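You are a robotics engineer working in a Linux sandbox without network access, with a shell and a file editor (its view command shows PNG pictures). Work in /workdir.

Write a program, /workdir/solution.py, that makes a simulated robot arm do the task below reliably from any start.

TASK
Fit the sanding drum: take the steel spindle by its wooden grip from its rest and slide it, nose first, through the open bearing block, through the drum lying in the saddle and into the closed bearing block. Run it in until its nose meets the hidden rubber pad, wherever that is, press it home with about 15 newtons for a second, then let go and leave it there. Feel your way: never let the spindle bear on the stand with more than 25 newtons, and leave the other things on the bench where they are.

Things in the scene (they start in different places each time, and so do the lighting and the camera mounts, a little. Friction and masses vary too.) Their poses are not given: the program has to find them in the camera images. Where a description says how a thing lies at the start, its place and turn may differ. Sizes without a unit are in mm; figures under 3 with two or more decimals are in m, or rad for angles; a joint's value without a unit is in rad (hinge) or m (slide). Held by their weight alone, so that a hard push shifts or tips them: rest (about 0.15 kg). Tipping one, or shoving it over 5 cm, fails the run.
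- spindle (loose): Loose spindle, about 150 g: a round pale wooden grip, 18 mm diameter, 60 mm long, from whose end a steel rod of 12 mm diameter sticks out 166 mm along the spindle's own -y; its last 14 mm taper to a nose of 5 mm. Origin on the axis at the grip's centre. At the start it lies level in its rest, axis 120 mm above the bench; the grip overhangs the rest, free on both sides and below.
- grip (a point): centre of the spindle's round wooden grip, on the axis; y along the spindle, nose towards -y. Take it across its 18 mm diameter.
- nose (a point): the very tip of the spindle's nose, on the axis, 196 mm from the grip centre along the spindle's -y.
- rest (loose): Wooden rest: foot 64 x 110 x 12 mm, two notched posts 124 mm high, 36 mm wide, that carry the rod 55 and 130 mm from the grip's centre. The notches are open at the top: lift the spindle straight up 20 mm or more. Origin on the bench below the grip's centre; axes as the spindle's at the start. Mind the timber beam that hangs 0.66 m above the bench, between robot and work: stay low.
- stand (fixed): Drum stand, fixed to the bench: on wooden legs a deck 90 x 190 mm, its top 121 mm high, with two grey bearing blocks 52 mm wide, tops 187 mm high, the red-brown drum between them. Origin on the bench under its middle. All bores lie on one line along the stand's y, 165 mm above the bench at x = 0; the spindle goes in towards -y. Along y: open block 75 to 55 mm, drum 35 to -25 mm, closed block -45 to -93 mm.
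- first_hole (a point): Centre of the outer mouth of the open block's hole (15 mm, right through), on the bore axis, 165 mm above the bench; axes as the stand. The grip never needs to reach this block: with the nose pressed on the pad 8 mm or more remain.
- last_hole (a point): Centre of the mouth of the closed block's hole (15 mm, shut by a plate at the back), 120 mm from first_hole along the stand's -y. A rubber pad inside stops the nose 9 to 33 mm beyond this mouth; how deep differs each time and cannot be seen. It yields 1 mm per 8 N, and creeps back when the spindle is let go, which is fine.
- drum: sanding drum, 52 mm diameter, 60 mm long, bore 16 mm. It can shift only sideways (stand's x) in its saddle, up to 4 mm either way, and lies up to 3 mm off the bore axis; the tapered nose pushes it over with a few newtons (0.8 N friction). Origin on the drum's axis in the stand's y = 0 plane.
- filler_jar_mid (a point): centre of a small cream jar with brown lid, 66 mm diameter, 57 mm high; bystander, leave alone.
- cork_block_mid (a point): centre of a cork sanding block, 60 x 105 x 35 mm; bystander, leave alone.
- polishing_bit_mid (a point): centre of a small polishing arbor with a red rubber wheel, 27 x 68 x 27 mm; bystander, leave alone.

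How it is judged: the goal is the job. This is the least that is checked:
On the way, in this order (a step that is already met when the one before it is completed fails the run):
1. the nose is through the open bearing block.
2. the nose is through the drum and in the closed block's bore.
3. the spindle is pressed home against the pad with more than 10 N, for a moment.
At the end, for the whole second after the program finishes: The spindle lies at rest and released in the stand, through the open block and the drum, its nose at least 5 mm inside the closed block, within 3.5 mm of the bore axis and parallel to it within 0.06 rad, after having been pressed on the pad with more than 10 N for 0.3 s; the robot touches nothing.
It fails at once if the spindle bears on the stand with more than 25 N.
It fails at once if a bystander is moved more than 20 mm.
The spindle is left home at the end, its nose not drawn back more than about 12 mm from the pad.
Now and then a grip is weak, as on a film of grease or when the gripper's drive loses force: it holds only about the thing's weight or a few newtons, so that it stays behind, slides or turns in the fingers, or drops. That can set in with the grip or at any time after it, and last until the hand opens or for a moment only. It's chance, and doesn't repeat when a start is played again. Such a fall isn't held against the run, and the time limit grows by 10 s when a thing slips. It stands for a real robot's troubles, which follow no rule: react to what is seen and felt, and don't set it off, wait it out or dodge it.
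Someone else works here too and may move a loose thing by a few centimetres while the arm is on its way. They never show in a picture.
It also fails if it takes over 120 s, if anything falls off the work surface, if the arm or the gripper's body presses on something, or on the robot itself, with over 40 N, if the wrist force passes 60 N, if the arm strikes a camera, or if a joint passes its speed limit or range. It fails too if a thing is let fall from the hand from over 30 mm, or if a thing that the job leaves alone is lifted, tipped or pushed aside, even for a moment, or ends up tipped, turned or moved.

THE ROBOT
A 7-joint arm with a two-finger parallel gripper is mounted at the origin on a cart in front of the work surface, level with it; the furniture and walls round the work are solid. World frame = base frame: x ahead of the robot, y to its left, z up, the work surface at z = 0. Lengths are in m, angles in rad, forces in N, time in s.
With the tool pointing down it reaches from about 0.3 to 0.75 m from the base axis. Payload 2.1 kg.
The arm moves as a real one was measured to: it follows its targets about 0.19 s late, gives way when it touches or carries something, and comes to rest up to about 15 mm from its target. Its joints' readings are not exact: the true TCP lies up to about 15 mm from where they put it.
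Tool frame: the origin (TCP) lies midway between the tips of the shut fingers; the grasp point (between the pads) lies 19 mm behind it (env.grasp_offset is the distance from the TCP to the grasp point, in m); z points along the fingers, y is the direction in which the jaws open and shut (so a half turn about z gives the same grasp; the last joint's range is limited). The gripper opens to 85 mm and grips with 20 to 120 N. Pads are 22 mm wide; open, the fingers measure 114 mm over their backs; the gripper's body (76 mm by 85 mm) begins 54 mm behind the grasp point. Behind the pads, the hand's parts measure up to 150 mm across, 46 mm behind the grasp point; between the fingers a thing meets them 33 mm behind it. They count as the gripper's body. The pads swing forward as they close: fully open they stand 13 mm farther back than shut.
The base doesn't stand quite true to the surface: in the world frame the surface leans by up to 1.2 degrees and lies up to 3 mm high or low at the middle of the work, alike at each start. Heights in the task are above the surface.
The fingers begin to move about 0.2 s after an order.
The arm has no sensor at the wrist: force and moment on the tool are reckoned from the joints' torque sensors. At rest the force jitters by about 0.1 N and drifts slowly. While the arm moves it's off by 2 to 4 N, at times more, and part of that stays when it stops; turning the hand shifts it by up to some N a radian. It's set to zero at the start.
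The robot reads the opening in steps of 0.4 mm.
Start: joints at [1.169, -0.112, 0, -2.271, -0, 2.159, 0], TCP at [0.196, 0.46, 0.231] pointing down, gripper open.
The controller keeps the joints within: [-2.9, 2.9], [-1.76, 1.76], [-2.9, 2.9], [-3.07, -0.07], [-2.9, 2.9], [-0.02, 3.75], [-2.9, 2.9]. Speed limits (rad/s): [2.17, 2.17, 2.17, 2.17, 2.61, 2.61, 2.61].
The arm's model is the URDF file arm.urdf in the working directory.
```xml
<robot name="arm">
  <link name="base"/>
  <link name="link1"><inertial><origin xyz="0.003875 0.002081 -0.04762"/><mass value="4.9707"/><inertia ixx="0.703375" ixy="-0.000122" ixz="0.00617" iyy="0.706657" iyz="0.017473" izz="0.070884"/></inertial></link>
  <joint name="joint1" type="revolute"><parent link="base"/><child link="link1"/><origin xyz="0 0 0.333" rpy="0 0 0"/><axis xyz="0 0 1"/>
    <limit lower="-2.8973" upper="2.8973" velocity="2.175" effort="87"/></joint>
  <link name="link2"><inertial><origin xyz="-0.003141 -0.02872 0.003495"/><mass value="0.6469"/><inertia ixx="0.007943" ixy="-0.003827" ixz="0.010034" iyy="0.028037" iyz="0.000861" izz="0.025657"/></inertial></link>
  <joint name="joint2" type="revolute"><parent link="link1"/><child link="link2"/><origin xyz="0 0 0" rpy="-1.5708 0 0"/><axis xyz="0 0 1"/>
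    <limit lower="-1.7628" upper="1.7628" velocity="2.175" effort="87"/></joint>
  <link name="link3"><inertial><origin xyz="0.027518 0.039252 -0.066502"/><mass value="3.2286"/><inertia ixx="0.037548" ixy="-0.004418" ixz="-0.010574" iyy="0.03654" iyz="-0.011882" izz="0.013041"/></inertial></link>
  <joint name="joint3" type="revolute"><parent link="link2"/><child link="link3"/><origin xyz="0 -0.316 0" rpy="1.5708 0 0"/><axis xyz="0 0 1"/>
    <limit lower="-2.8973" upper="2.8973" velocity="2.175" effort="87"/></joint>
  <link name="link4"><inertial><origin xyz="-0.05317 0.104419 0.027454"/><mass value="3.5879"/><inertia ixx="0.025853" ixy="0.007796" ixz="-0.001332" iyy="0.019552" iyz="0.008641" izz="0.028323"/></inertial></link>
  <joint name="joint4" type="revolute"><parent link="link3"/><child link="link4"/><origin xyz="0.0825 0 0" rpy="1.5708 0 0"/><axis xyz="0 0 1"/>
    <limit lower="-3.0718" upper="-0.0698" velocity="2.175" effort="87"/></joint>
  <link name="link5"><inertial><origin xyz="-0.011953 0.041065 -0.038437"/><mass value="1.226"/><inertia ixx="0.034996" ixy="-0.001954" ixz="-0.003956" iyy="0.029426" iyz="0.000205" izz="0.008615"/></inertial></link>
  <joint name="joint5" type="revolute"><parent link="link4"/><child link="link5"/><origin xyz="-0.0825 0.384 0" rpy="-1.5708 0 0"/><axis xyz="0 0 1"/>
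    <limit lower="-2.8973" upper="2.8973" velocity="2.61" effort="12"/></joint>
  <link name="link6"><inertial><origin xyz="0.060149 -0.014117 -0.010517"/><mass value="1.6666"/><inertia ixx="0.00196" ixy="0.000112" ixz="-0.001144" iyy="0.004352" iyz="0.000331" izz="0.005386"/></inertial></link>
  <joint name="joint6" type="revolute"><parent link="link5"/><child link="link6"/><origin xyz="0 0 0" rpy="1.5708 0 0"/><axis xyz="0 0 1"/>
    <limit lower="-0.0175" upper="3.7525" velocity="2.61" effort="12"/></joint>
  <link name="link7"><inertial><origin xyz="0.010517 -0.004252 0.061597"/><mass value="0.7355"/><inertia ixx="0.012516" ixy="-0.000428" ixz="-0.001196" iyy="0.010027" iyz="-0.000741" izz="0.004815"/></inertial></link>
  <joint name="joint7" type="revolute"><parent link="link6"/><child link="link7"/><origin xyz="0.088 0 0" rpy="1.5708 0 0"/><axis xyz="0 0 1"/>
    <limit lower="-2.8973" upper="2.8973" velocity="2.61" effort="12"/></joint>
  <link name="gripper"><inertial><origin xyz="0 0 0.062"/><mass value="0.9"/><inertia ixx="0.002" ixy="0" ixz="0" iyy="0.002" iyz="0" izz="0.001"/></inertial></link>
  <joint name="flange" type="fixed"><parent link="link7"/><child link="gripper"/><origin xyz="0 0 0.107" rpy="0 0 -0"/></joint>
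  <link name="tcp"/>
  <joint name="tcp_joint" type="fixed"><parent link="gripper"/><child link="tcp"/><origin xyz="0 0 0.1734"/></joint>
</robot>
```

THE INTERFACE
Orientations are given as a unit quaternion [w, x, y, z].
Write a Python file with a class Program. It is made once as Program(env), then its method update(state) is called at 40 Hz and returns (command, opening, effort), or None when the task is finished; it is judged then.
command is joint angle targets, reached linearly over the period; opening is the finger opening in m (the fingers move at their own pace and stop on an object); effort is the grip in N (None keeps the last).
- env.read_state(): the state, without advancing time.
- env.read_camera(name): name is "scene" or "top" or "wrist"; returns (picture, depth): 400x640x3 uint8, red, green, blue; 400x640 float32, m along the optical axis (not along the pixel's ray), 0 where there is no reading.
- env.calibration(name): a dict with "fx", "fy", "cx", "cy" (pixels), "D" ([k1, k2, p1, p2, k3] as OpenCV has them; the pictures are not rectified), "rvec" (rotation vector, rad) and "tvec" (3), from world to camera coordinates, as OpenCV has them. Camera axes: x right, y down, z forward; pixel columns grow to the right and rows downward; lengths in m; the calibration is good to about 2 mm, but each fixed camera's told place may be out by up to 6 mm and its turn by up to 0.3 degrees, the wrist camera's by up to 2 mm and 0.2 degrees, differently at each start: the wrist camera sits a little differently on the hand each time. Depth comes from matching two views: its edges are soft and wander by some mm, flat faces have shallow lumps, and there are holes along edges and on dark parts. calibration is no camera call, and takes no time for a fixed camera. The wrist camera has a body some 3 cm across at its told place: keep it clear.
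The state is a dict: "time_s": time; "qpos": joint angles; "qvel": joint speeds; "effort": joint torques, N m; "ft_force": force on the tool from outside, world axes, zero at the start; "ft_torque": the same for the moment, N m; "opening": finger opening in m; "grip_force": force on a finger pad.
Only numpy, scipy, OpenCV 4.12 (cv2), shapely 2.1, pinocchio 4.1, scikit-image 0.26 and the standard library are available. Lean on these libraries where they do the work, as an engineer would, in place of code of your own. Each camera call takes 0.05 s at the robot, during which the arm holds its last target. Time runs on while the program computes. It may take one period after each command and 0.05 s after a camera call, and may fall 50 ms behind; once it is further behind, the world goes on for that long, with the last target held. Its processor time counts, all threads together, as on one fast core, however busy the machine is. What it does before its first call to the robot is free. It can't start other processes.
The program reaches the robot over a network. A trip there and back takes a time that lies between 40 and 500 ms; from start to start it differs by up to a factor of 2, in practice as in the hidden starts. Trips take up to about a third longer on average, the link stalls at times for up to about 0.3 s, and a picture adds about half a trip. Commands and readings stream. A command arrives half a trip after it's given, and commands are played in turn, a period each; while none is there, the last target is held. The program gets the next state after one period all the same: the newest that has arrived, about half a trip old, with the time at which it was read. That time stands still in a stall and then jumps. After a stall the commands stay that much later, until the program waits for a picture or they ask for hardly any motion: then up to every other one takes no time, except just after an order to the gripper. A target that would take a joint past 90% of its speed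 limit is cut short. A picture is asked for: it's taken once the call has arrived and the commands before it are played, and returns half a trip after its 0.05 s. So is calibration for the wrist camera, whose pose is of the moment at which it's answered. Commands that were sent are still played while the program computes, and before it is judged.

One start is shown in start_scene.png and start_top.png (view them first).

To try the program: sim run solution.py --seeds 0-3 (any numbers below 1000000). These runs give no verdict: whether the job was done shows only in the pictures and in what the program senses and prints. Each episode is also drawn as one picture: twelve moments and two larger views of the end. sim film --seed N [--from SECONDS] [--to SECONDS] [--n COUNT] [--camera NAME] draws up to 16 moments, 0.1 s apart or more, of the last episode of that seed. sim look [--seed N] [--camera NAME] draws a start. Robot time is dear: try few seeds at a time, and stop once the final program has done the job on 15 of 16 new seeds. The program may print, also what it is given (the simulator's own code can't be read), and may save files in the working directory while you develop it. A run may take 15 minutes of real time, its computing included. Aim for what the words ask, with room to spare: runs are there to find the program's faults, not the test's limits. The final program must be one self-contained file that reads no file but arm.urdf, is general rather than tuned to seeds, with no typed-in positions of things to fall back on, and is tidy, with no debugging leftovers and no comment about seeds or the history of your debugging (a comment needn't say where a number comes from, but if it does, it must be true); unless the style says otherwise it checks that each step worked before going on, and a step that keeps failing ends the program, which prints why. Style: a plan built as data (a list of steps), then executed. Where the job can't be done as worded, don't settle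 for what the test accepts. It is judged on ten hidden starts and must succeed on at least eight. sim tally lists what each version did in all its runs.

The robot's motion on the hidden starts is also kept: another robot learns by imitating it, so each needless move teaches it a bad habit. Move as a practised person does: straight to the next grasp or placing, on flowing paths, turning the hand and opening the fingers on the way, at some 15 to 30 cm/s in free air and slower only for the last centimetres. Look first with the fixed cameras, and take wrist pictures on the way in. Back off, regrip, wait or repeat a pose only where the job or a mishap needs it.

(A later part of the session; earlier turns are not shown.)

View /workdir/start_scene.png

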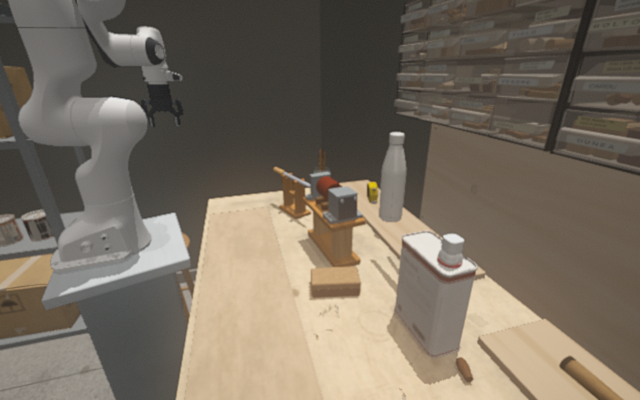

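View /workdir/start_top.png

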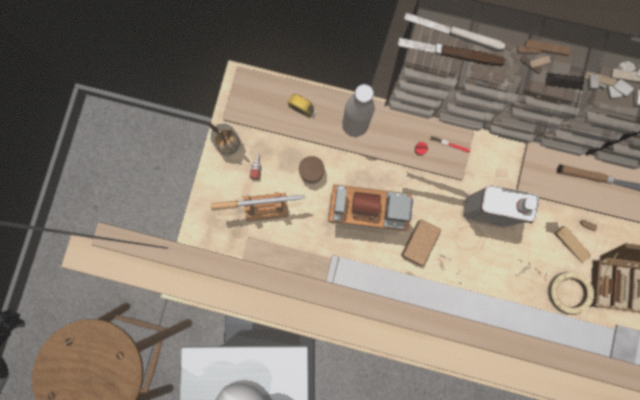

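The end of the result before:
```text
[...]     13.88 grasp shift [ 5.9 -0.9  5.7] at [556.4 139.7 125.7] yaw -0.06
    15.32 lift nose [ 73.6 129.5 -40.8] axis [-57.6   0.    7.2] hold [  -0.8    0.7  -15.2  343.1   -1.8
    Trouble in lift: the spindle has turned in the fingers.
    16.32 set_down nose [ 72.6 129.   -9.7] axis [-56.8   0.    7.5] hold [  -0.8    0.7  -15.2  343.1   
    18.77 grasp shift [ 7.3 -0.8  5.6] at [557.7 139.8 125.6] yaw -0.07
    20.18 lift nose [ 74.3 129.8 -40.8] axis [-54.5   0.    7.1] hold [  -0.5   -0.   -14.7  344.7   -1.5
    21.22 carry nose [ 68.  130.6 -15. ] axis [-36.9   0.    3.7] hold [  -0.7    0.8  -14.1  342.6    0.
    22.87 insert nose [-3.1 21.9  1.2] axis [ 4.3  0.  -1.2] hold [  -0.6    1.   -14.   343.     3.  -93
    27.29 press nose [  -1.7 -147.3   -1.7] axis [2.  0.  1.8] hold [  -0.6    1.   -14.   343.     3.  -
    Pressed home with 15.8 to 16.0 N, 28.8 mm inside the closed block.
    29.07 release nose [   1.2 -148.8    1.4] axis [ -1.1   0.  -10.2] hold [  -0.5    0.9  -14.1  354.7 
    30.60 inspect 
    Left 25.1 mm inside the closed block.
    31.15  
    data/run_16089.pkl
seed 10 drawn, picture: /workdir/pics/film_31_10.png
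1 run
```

```bash
cd /workdir; python dev/show.py 16089; cp pics/w.png pics/w0.png; python dev/show.py 17574 >/dev/null; cp pics/w.png pics/w1.png; python dev/show.py 15114
```

View /workdir/pics/w0.png

View /workdir/pics/w.png

View /workdir/pics/p.png

View /workdir/pics/film_28_6.png

```text
approach 3.7417 stand [ 458.3 -252.5    3.4] [   7.6  -15.9 -103.5] 1.00 1.00 sp 0.97 0.97 grip [ 57.2 399.6 119.3] nose [ 64.3 203.7 119.5]
lift 6.4583 stand [ 456.3 -253.4    2.9] [   4.7   -9.5 -101. ] 1.00 0.98 sp 0.96 0.95 grip [ 59.1 400.4 151.3] nose [ 65.  209.5 107.6]
set_down 7.0333 stand [ 456.9 -252.6    2.3] [   7.   -10.3 -104.6] 1.00 1.00 sp 0.95 0.97 grip [ 57.2 400.  150.8] nose [ 63.7 209.  107.2]
set_down 8.975 stand [ 456.5 -252.     2.1] [   7.4  -12.2 -104.5] 1.00 0.67 sp 0.97 0.96 grip [ 58.9 400.5 119.8] nose [ 65.9 204.7 119.9]
lift 11.3833 stand [ 455.4 -253.     2.6] [   7.7  -13.6 -117.5] 1.00 1.00 sp 0.90 0.90 grip [ 54.9 401.7 148.3] nose [ 63.7 207.6 122.5]
set_down 11.9 stand [ 457.6 -252.7    2.5] [   7.7  -12.8 -104.7] 1.00 1.00 sp 0.98 0.88 grip [ 57.4 399.8 148.2] nose [ 63.6 205.7 122.1]
set_down 13.8833 stand [ 456.9 -251.3    1.7] [   9.4  -12.5 -112.3] 0.94 0.73 sp 0.97 0.95 grip [ 56.5 400.9 119.5] nose [ 66.  205.1 119.8]
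lift 16.325 stand [ 455.3 -253.6    2.6] [   5.8   -9.6 -110.9] 1.00 1.00 sp 0.98 0.92 grip [ 57.9 401.7 149.9] nose [ 66.5 206.4 135.6]
set_down 16.8667 stand [ 456.7 -252.4    2.2] [   7.9  -12.8 -114.3] 1.00 1.00 sp 0.98 0.90 grip [ 55.5 400.6 149.1] nose [ 64.6 205.3 135.3]
set_down 18.7667 stand [ 456.2 -251.3    1.9] [   9.1  -11.6 -109.2] 0.94 0.64 sp 0.97 0.98 grip [ 59.7 400.9 119.4] nose [ 68.  205.1 119.7]
lift 21.2167 stand [ 455.5 -253.8    2.7] [   5.   -12.  -105.7] 1.00 0.98 sp 0.98 0.90 grip [ 61.3 401.4 150.6] nose [ 68.2 205.6 150. ]
carry 22.8667 stand [ 455.6 -251.1    0.4] [   8.7   -5.2 -105.6] 1.00 0.98 sp 0.94 0.96 grip [ -2.3 292.9 165.8] nose [ -3.2  96.9 166.2]
press 28.3167 stand [ 452.2 -251.9   -0.9] [   6.    -3.6 -110.3] 0.94 0.99 sp 1.00 0.82 grip [  1.1 122.2 164.4] nose [  1.7 -73.8 166.2]
inspect 31.15 stand [ 453.5 -252.3   -0.9] [   7.    -5.4 -108.9] 0.95 0.98 sp 1.00 0.80 grip [  0.6 125.8 163. ] nose [ -2.2 -70.2 166.8]
approach 3.3917 stand [ 449.9 -196.1    2.9] [  8.3 -16.3  30.5] 1.00 0.99 sp 1.00 1.00 grip [ 36.7 279.  119.1] nose [ 23.5  83.5 119.1]
lift 5.5833 stand [ 447.1 -197.4    2.2] [ 11.6 -10.2  34.5] 0.91 0.99 sp 0.94 0.98 grip [ 40.  280.7 150. ] nose [ 24.3  85.4 149.7]
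carry 6.5833 stand [ 447.4 -197.6    1.3] [ 10.3 -12.4  23.1] 1.00 0.98 sp 0.95 0.95 grip [ -5.6 295.7 166.8] nose [ -3.3  99.7 165.9]
press 11.3083 stand [ 442.6 -191.3    3.9] [  0.3 -18.3  26.5] 0.07 0.55 sp 1.00 0.93 grip [  2.5 114.2 164.7] nose [ -0.7 -81.8 163.7]
set_down 13.025 stand [ 446.1 -196.3   -0. ] [  9.5 -10.   31.1] 0.42 1.00
set_down 14.5083 stand [ 442.3 -191.1   -2.2] [ 47.5  -5.6 -11.1] 1.00 0.95
```

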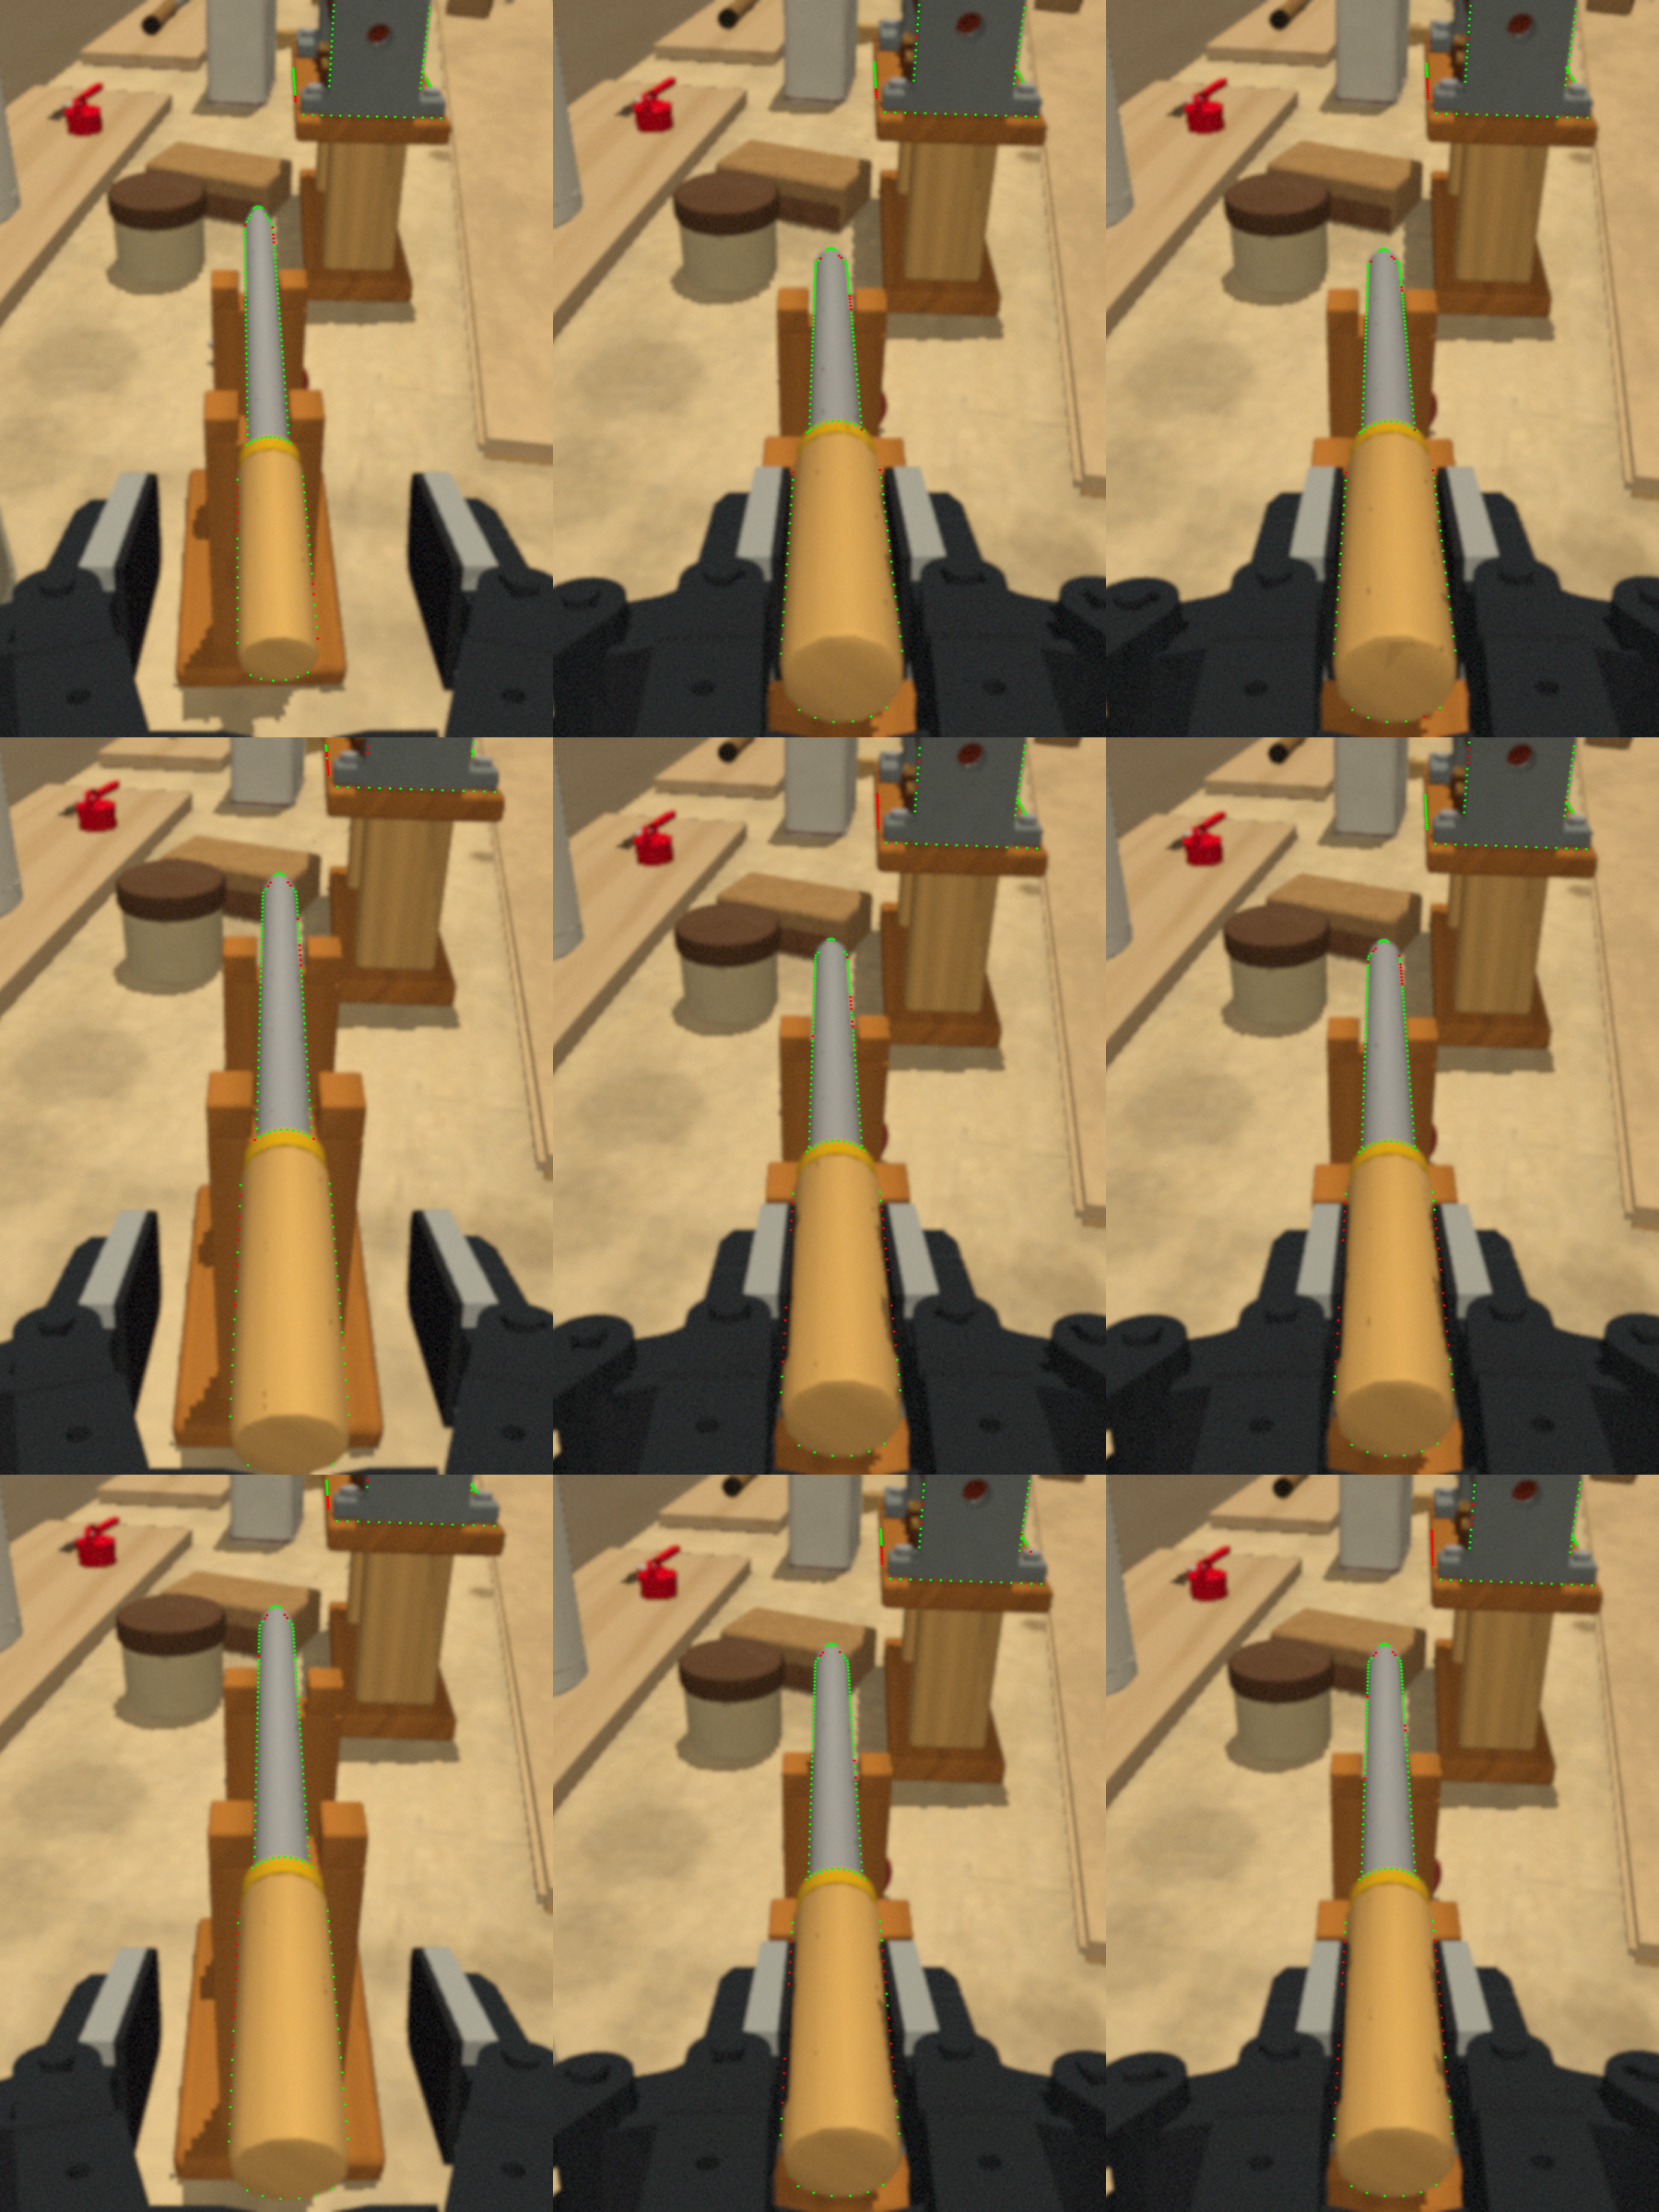

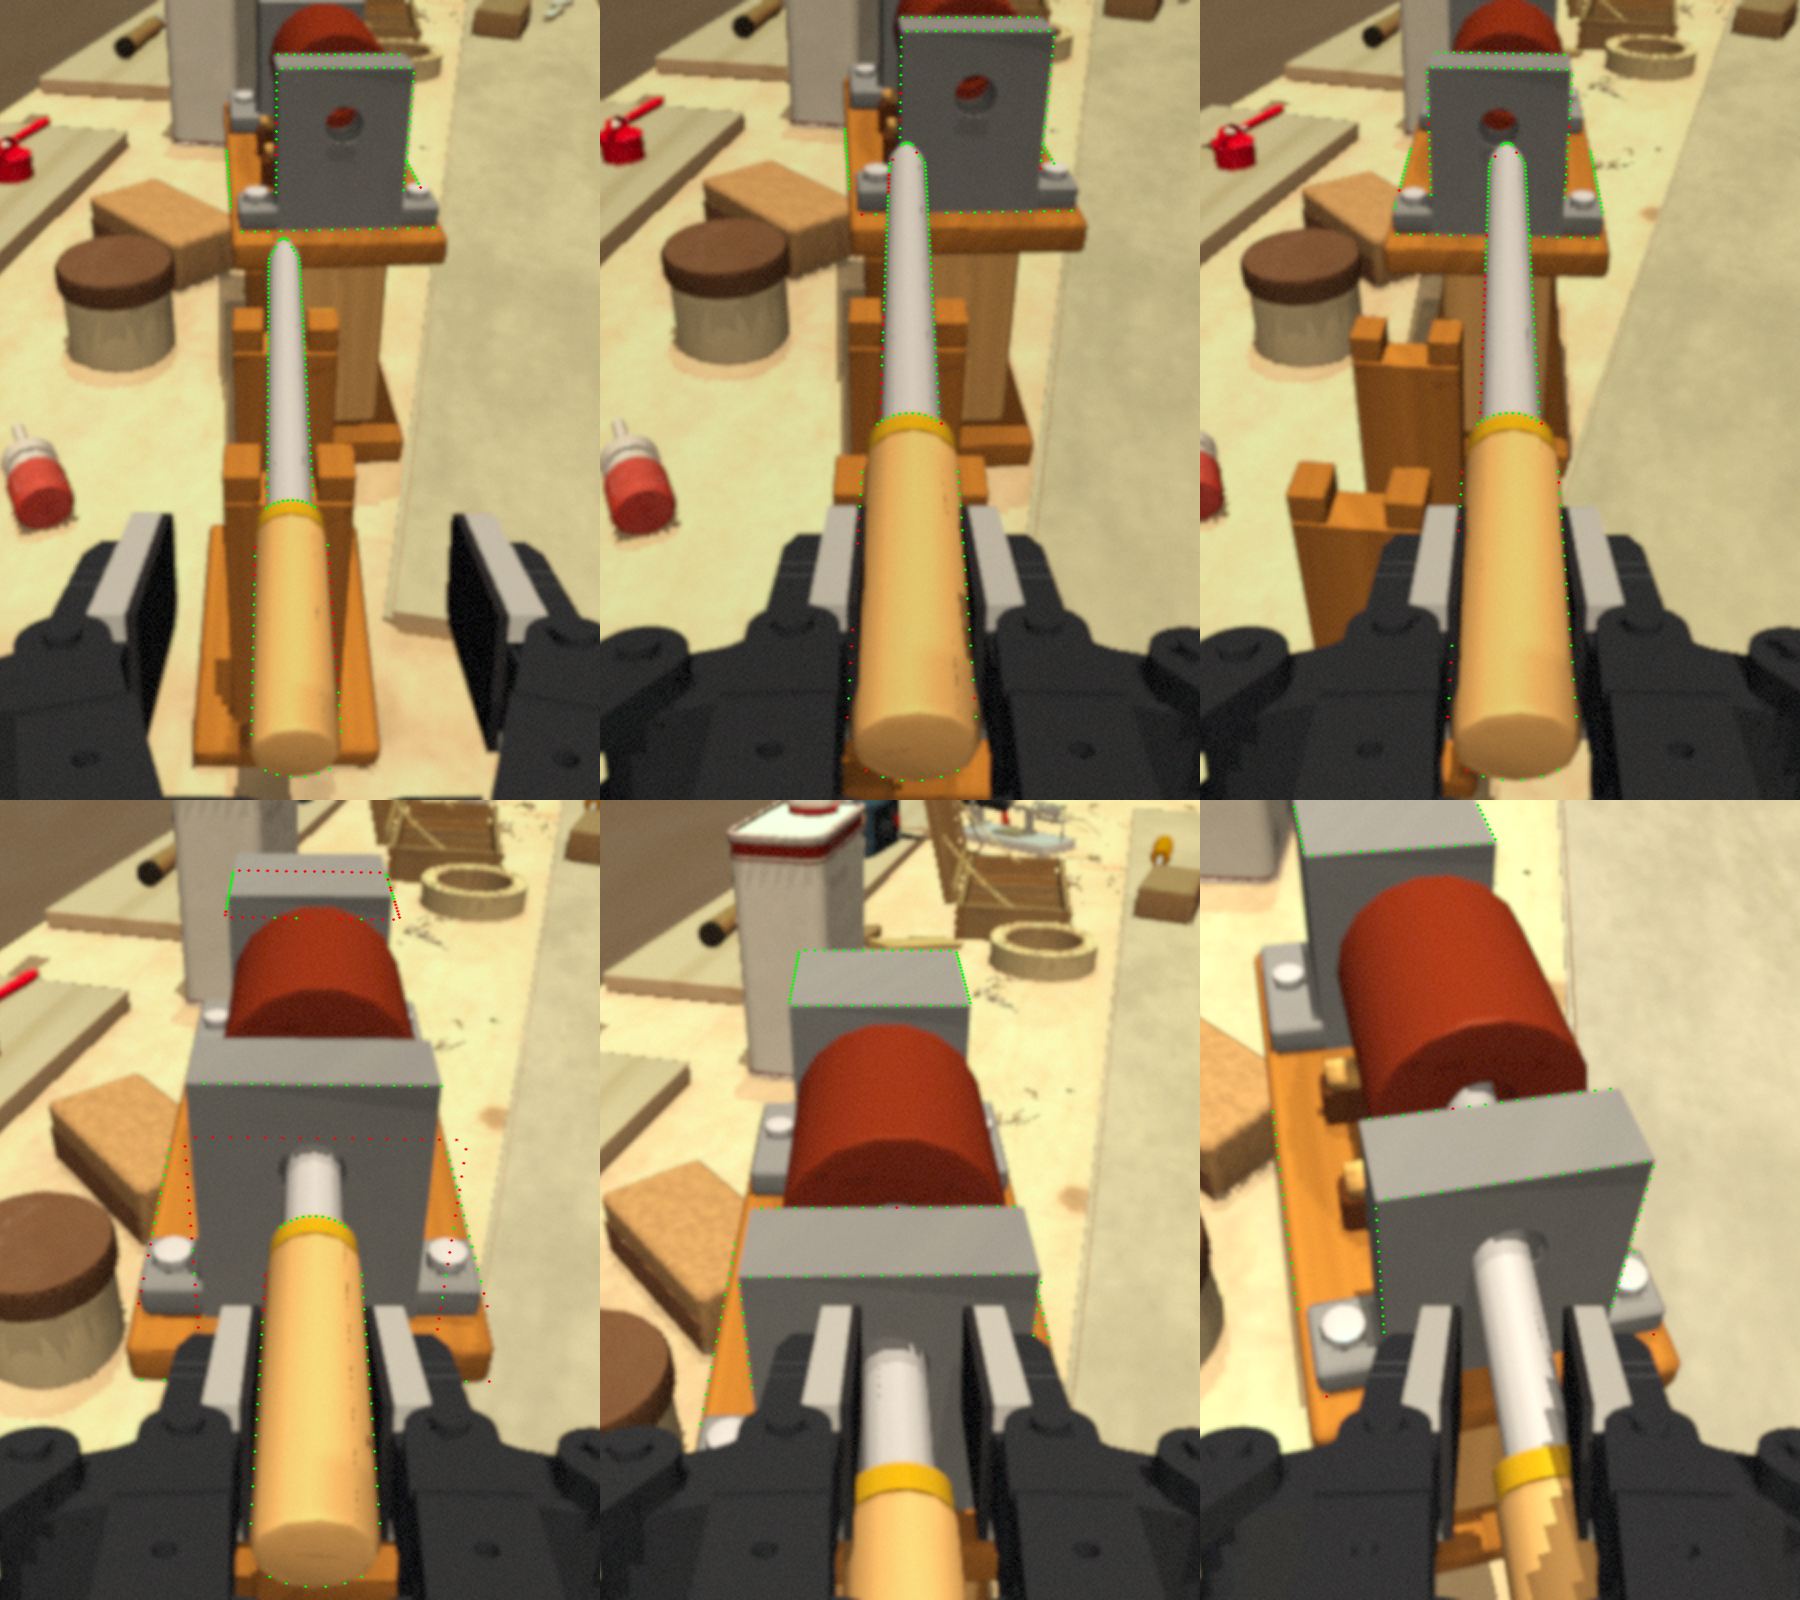

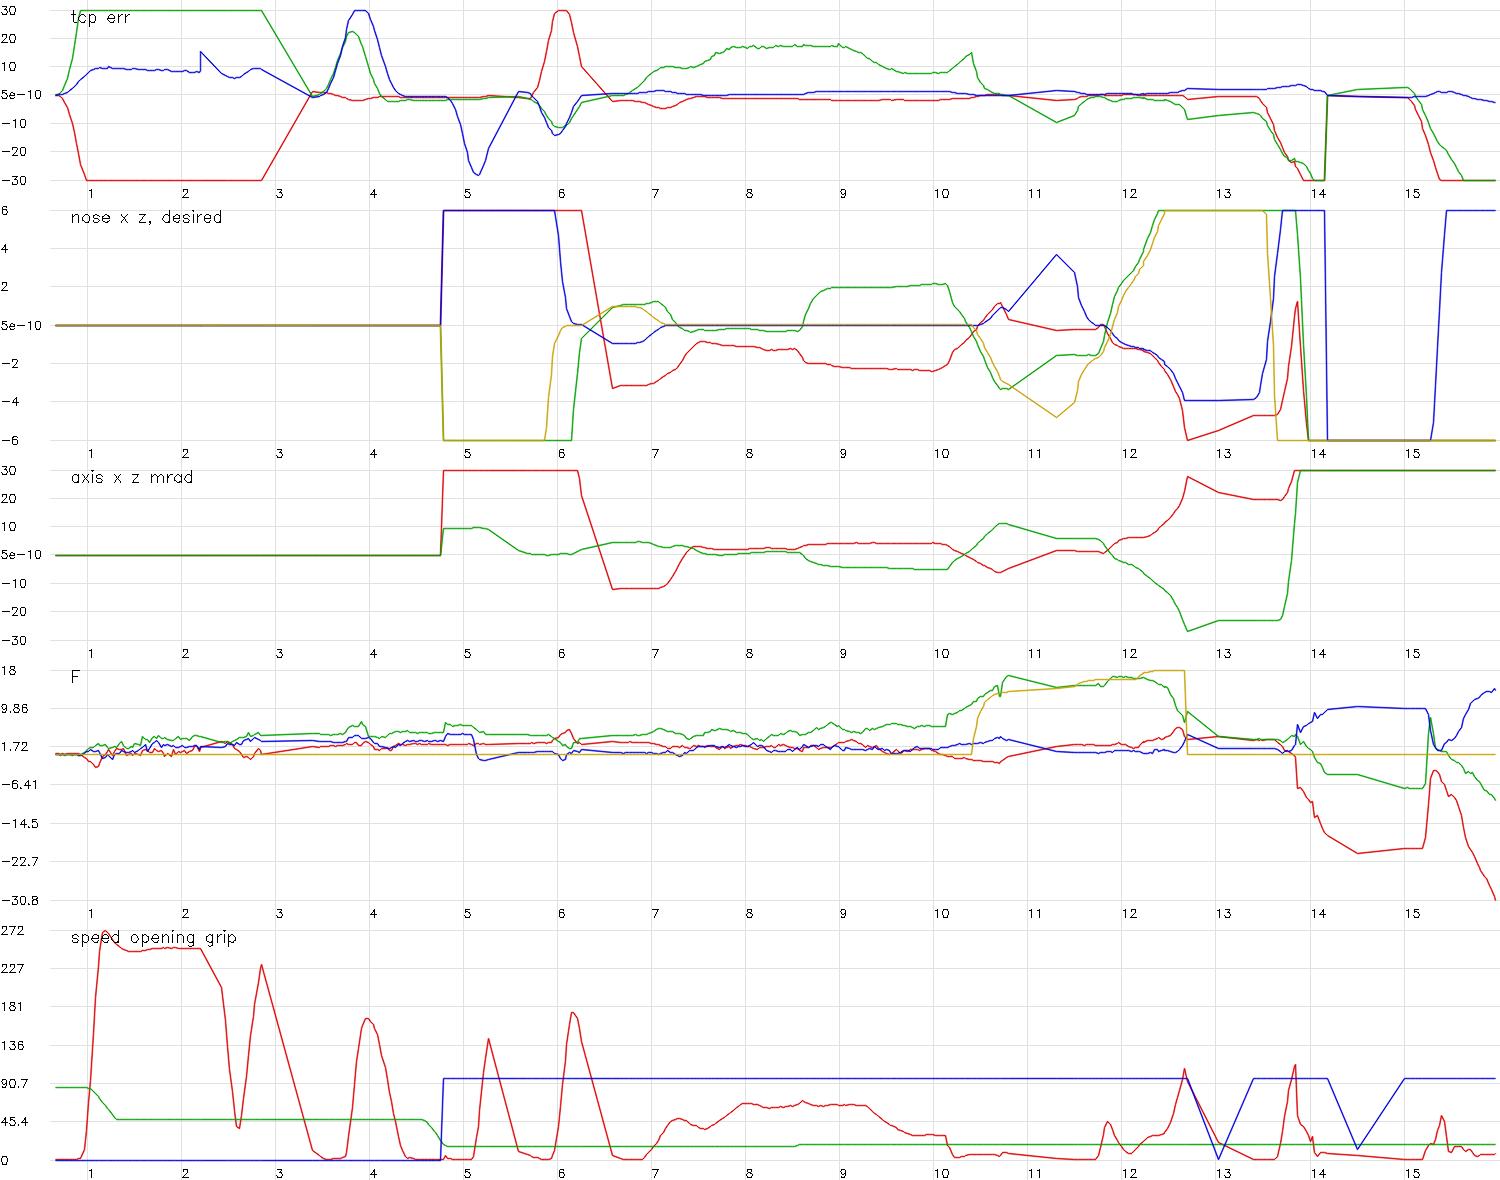

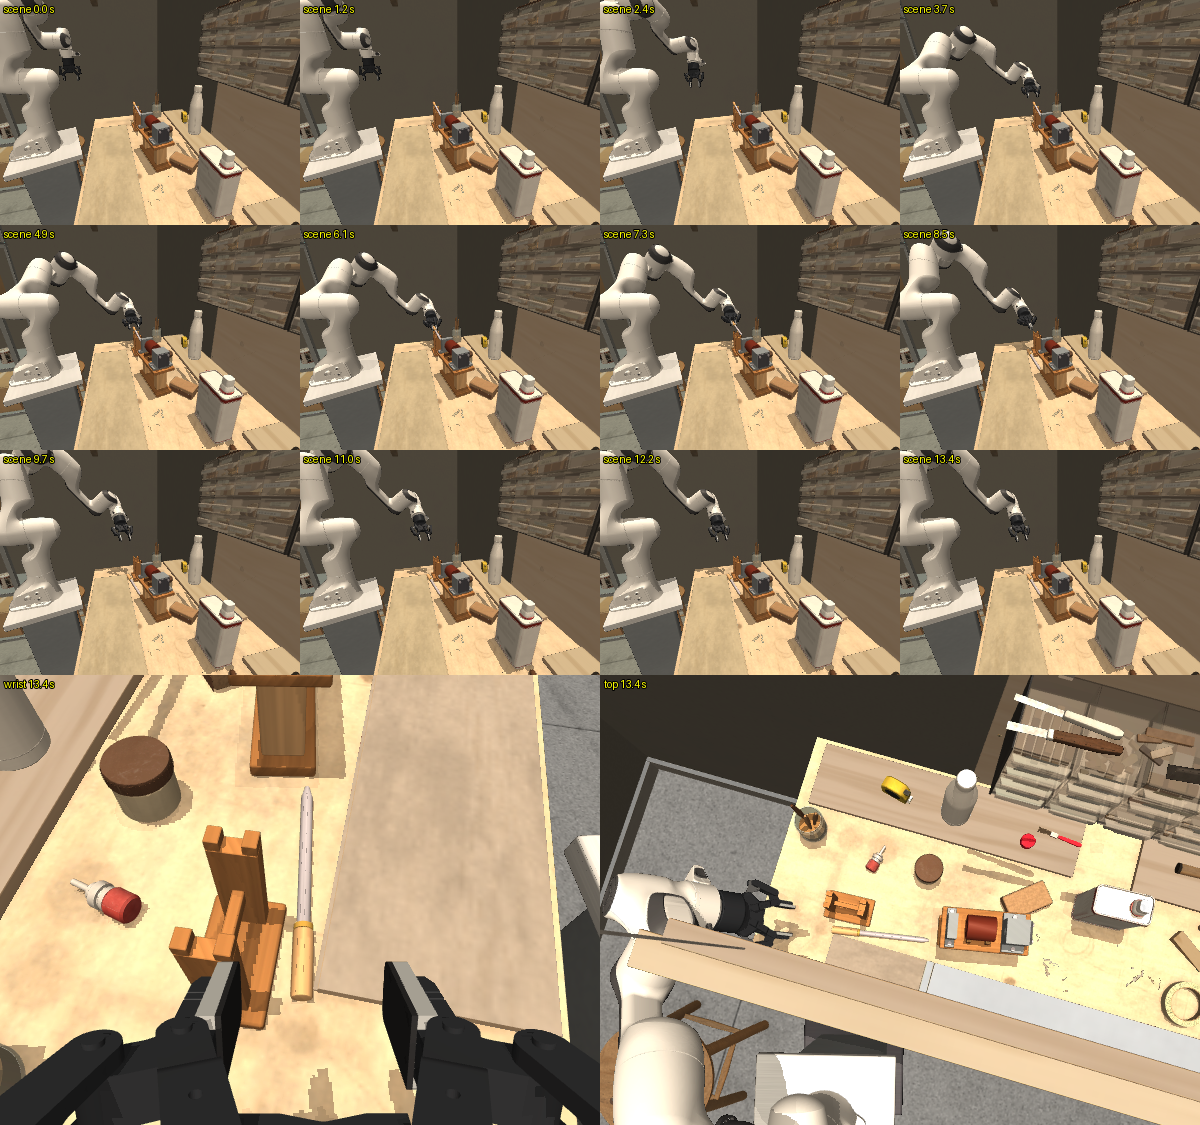

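```bash
cd /workdir; python - <<'E'
import pickle,numpy as np
L=pickle.load(open('data/run_16089.pkl','rb'))['log']
for a,b in ((10.2,11.5),(15.1,16.4),(20,21.3)):
    print([(round(l['st']['time_s'],2),round(l['st']['opening']*1e3,1),round(float(l['st']['ft_force'][2]),1)) for l in L if a<l['st']['time_s']<b]);print()
E
sim film --seed 10 --from 10.6 --to 12.1 --n 16 --camera wrist
```

```text
[(10.22, 45.5, 2.7), (10.24, 42.0, 2.7), (10.27, 38.5, 2.7), (10.29, 34.6, 2.7), (10.32, 31.1, 2.7), (10.34, 27.2, 2.8), (10.37, 23.7, 2.7), (10.39, 19.8, 2.8), (10.42, 16.6, 2.7), (10.45, 15.9, 2.7), (10.47, 15.9, 2.6), (10.49, 15.9, 2.6), (10.52, 15.9, 2.5), (10.54, 15.9, 2.5), (10.57, 15.9, 2.5), (10.59, 15.9, 2.5), (10.62, 15.9, 2.5), (10.65, 15.9, 2.5), (10.68, 15.9, 2.6), (10.69, 15.9, 2.5), (10.72, 15.9, 2.5), (10.73, 15.9, 2.5), (10.76, 15.9, 2.6), (10.8, 15.9, 2.5), (10.82, 15.9, 1.8), (10.83, 15.9, 1.4), (10.84, 15.9, 1.4), (11.38, 15.9, -1.8)]

[(15.11, 48.0, 0.7), (15.12, 48.0, 0.5), (15.15, 45.5, 0.5), (15.18, 40.9, 0.5), (15.21, 37.1, 0.5), (15.22, 36.0, 0.5), (15.24, 32.1, 0.5), (15.28, 27.2, 0.5), (15.3, 23.7, 0.5), (15.32, 20.8, 0.4), (15.34, 17.3, 0.9), (15.38, 15.9, 0.6), (15.41, 15.9, 0.4), (15.43, 15.9, 0.4), (15.46, 15.9, 0.4), (15.47, 15.9, 0.3), (15.48, 15.9, 0.3), (15.51, 15.9, 0.4), (15.54, 15.9, 0.3), (15.58, 15.9, 0.3), (15.61, 16.6, -0.0), (15.62, 16.9, -0.0), (15.65, 17.3, 0.2), (15.68, 17.3, 0.2), (15.7, 17.3, 0.2), (15.72, 17.3, -0.5), (15.75, 17.3, -0.5), (15.77, 17.3, -0.9), (15.79, 17.3, -1.9), (16.32, 15.9, -1.4)]

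[(20.01, 43.4, 0.8), (20.03, 39.5, 0.8), (20.07, 33.5, 0.8), (20.1, 29.7, 0.7), (20.13, 24.7, 0.8), (20.15, 22.2, 0.8), (20.18, 18.4, 0.8), (20.2, 15.9, 1.5), (20.22, 15.9, 1.2), (20.24, 15.9, 1.4), (20.27, 15.9, 1.3), (20.3, 15.9, 1.2), (20.32, 15.9, 1.2), (20.35, 15.9, 1.2), (20.38, 15.9, 1.2), (20.4, 15.9, 1.2), (20.42, 15.9, 1.2), (20.44, 15.9, 1.3), (20.48, 15.9, 1.3), (20.5, 15.9, 1.3), (20.52, 15.9, 1.3), (20.54, 15.9, 1.2), (20.58, 15.9, 0.5), (20.61, 15.9, 0.2), (20.62, 15.9, -0.1), (20.64, 15.9, -1.4), (21.22, 15.9, -1.0)]

picture: /workdir/pics/part_3_10.png
```

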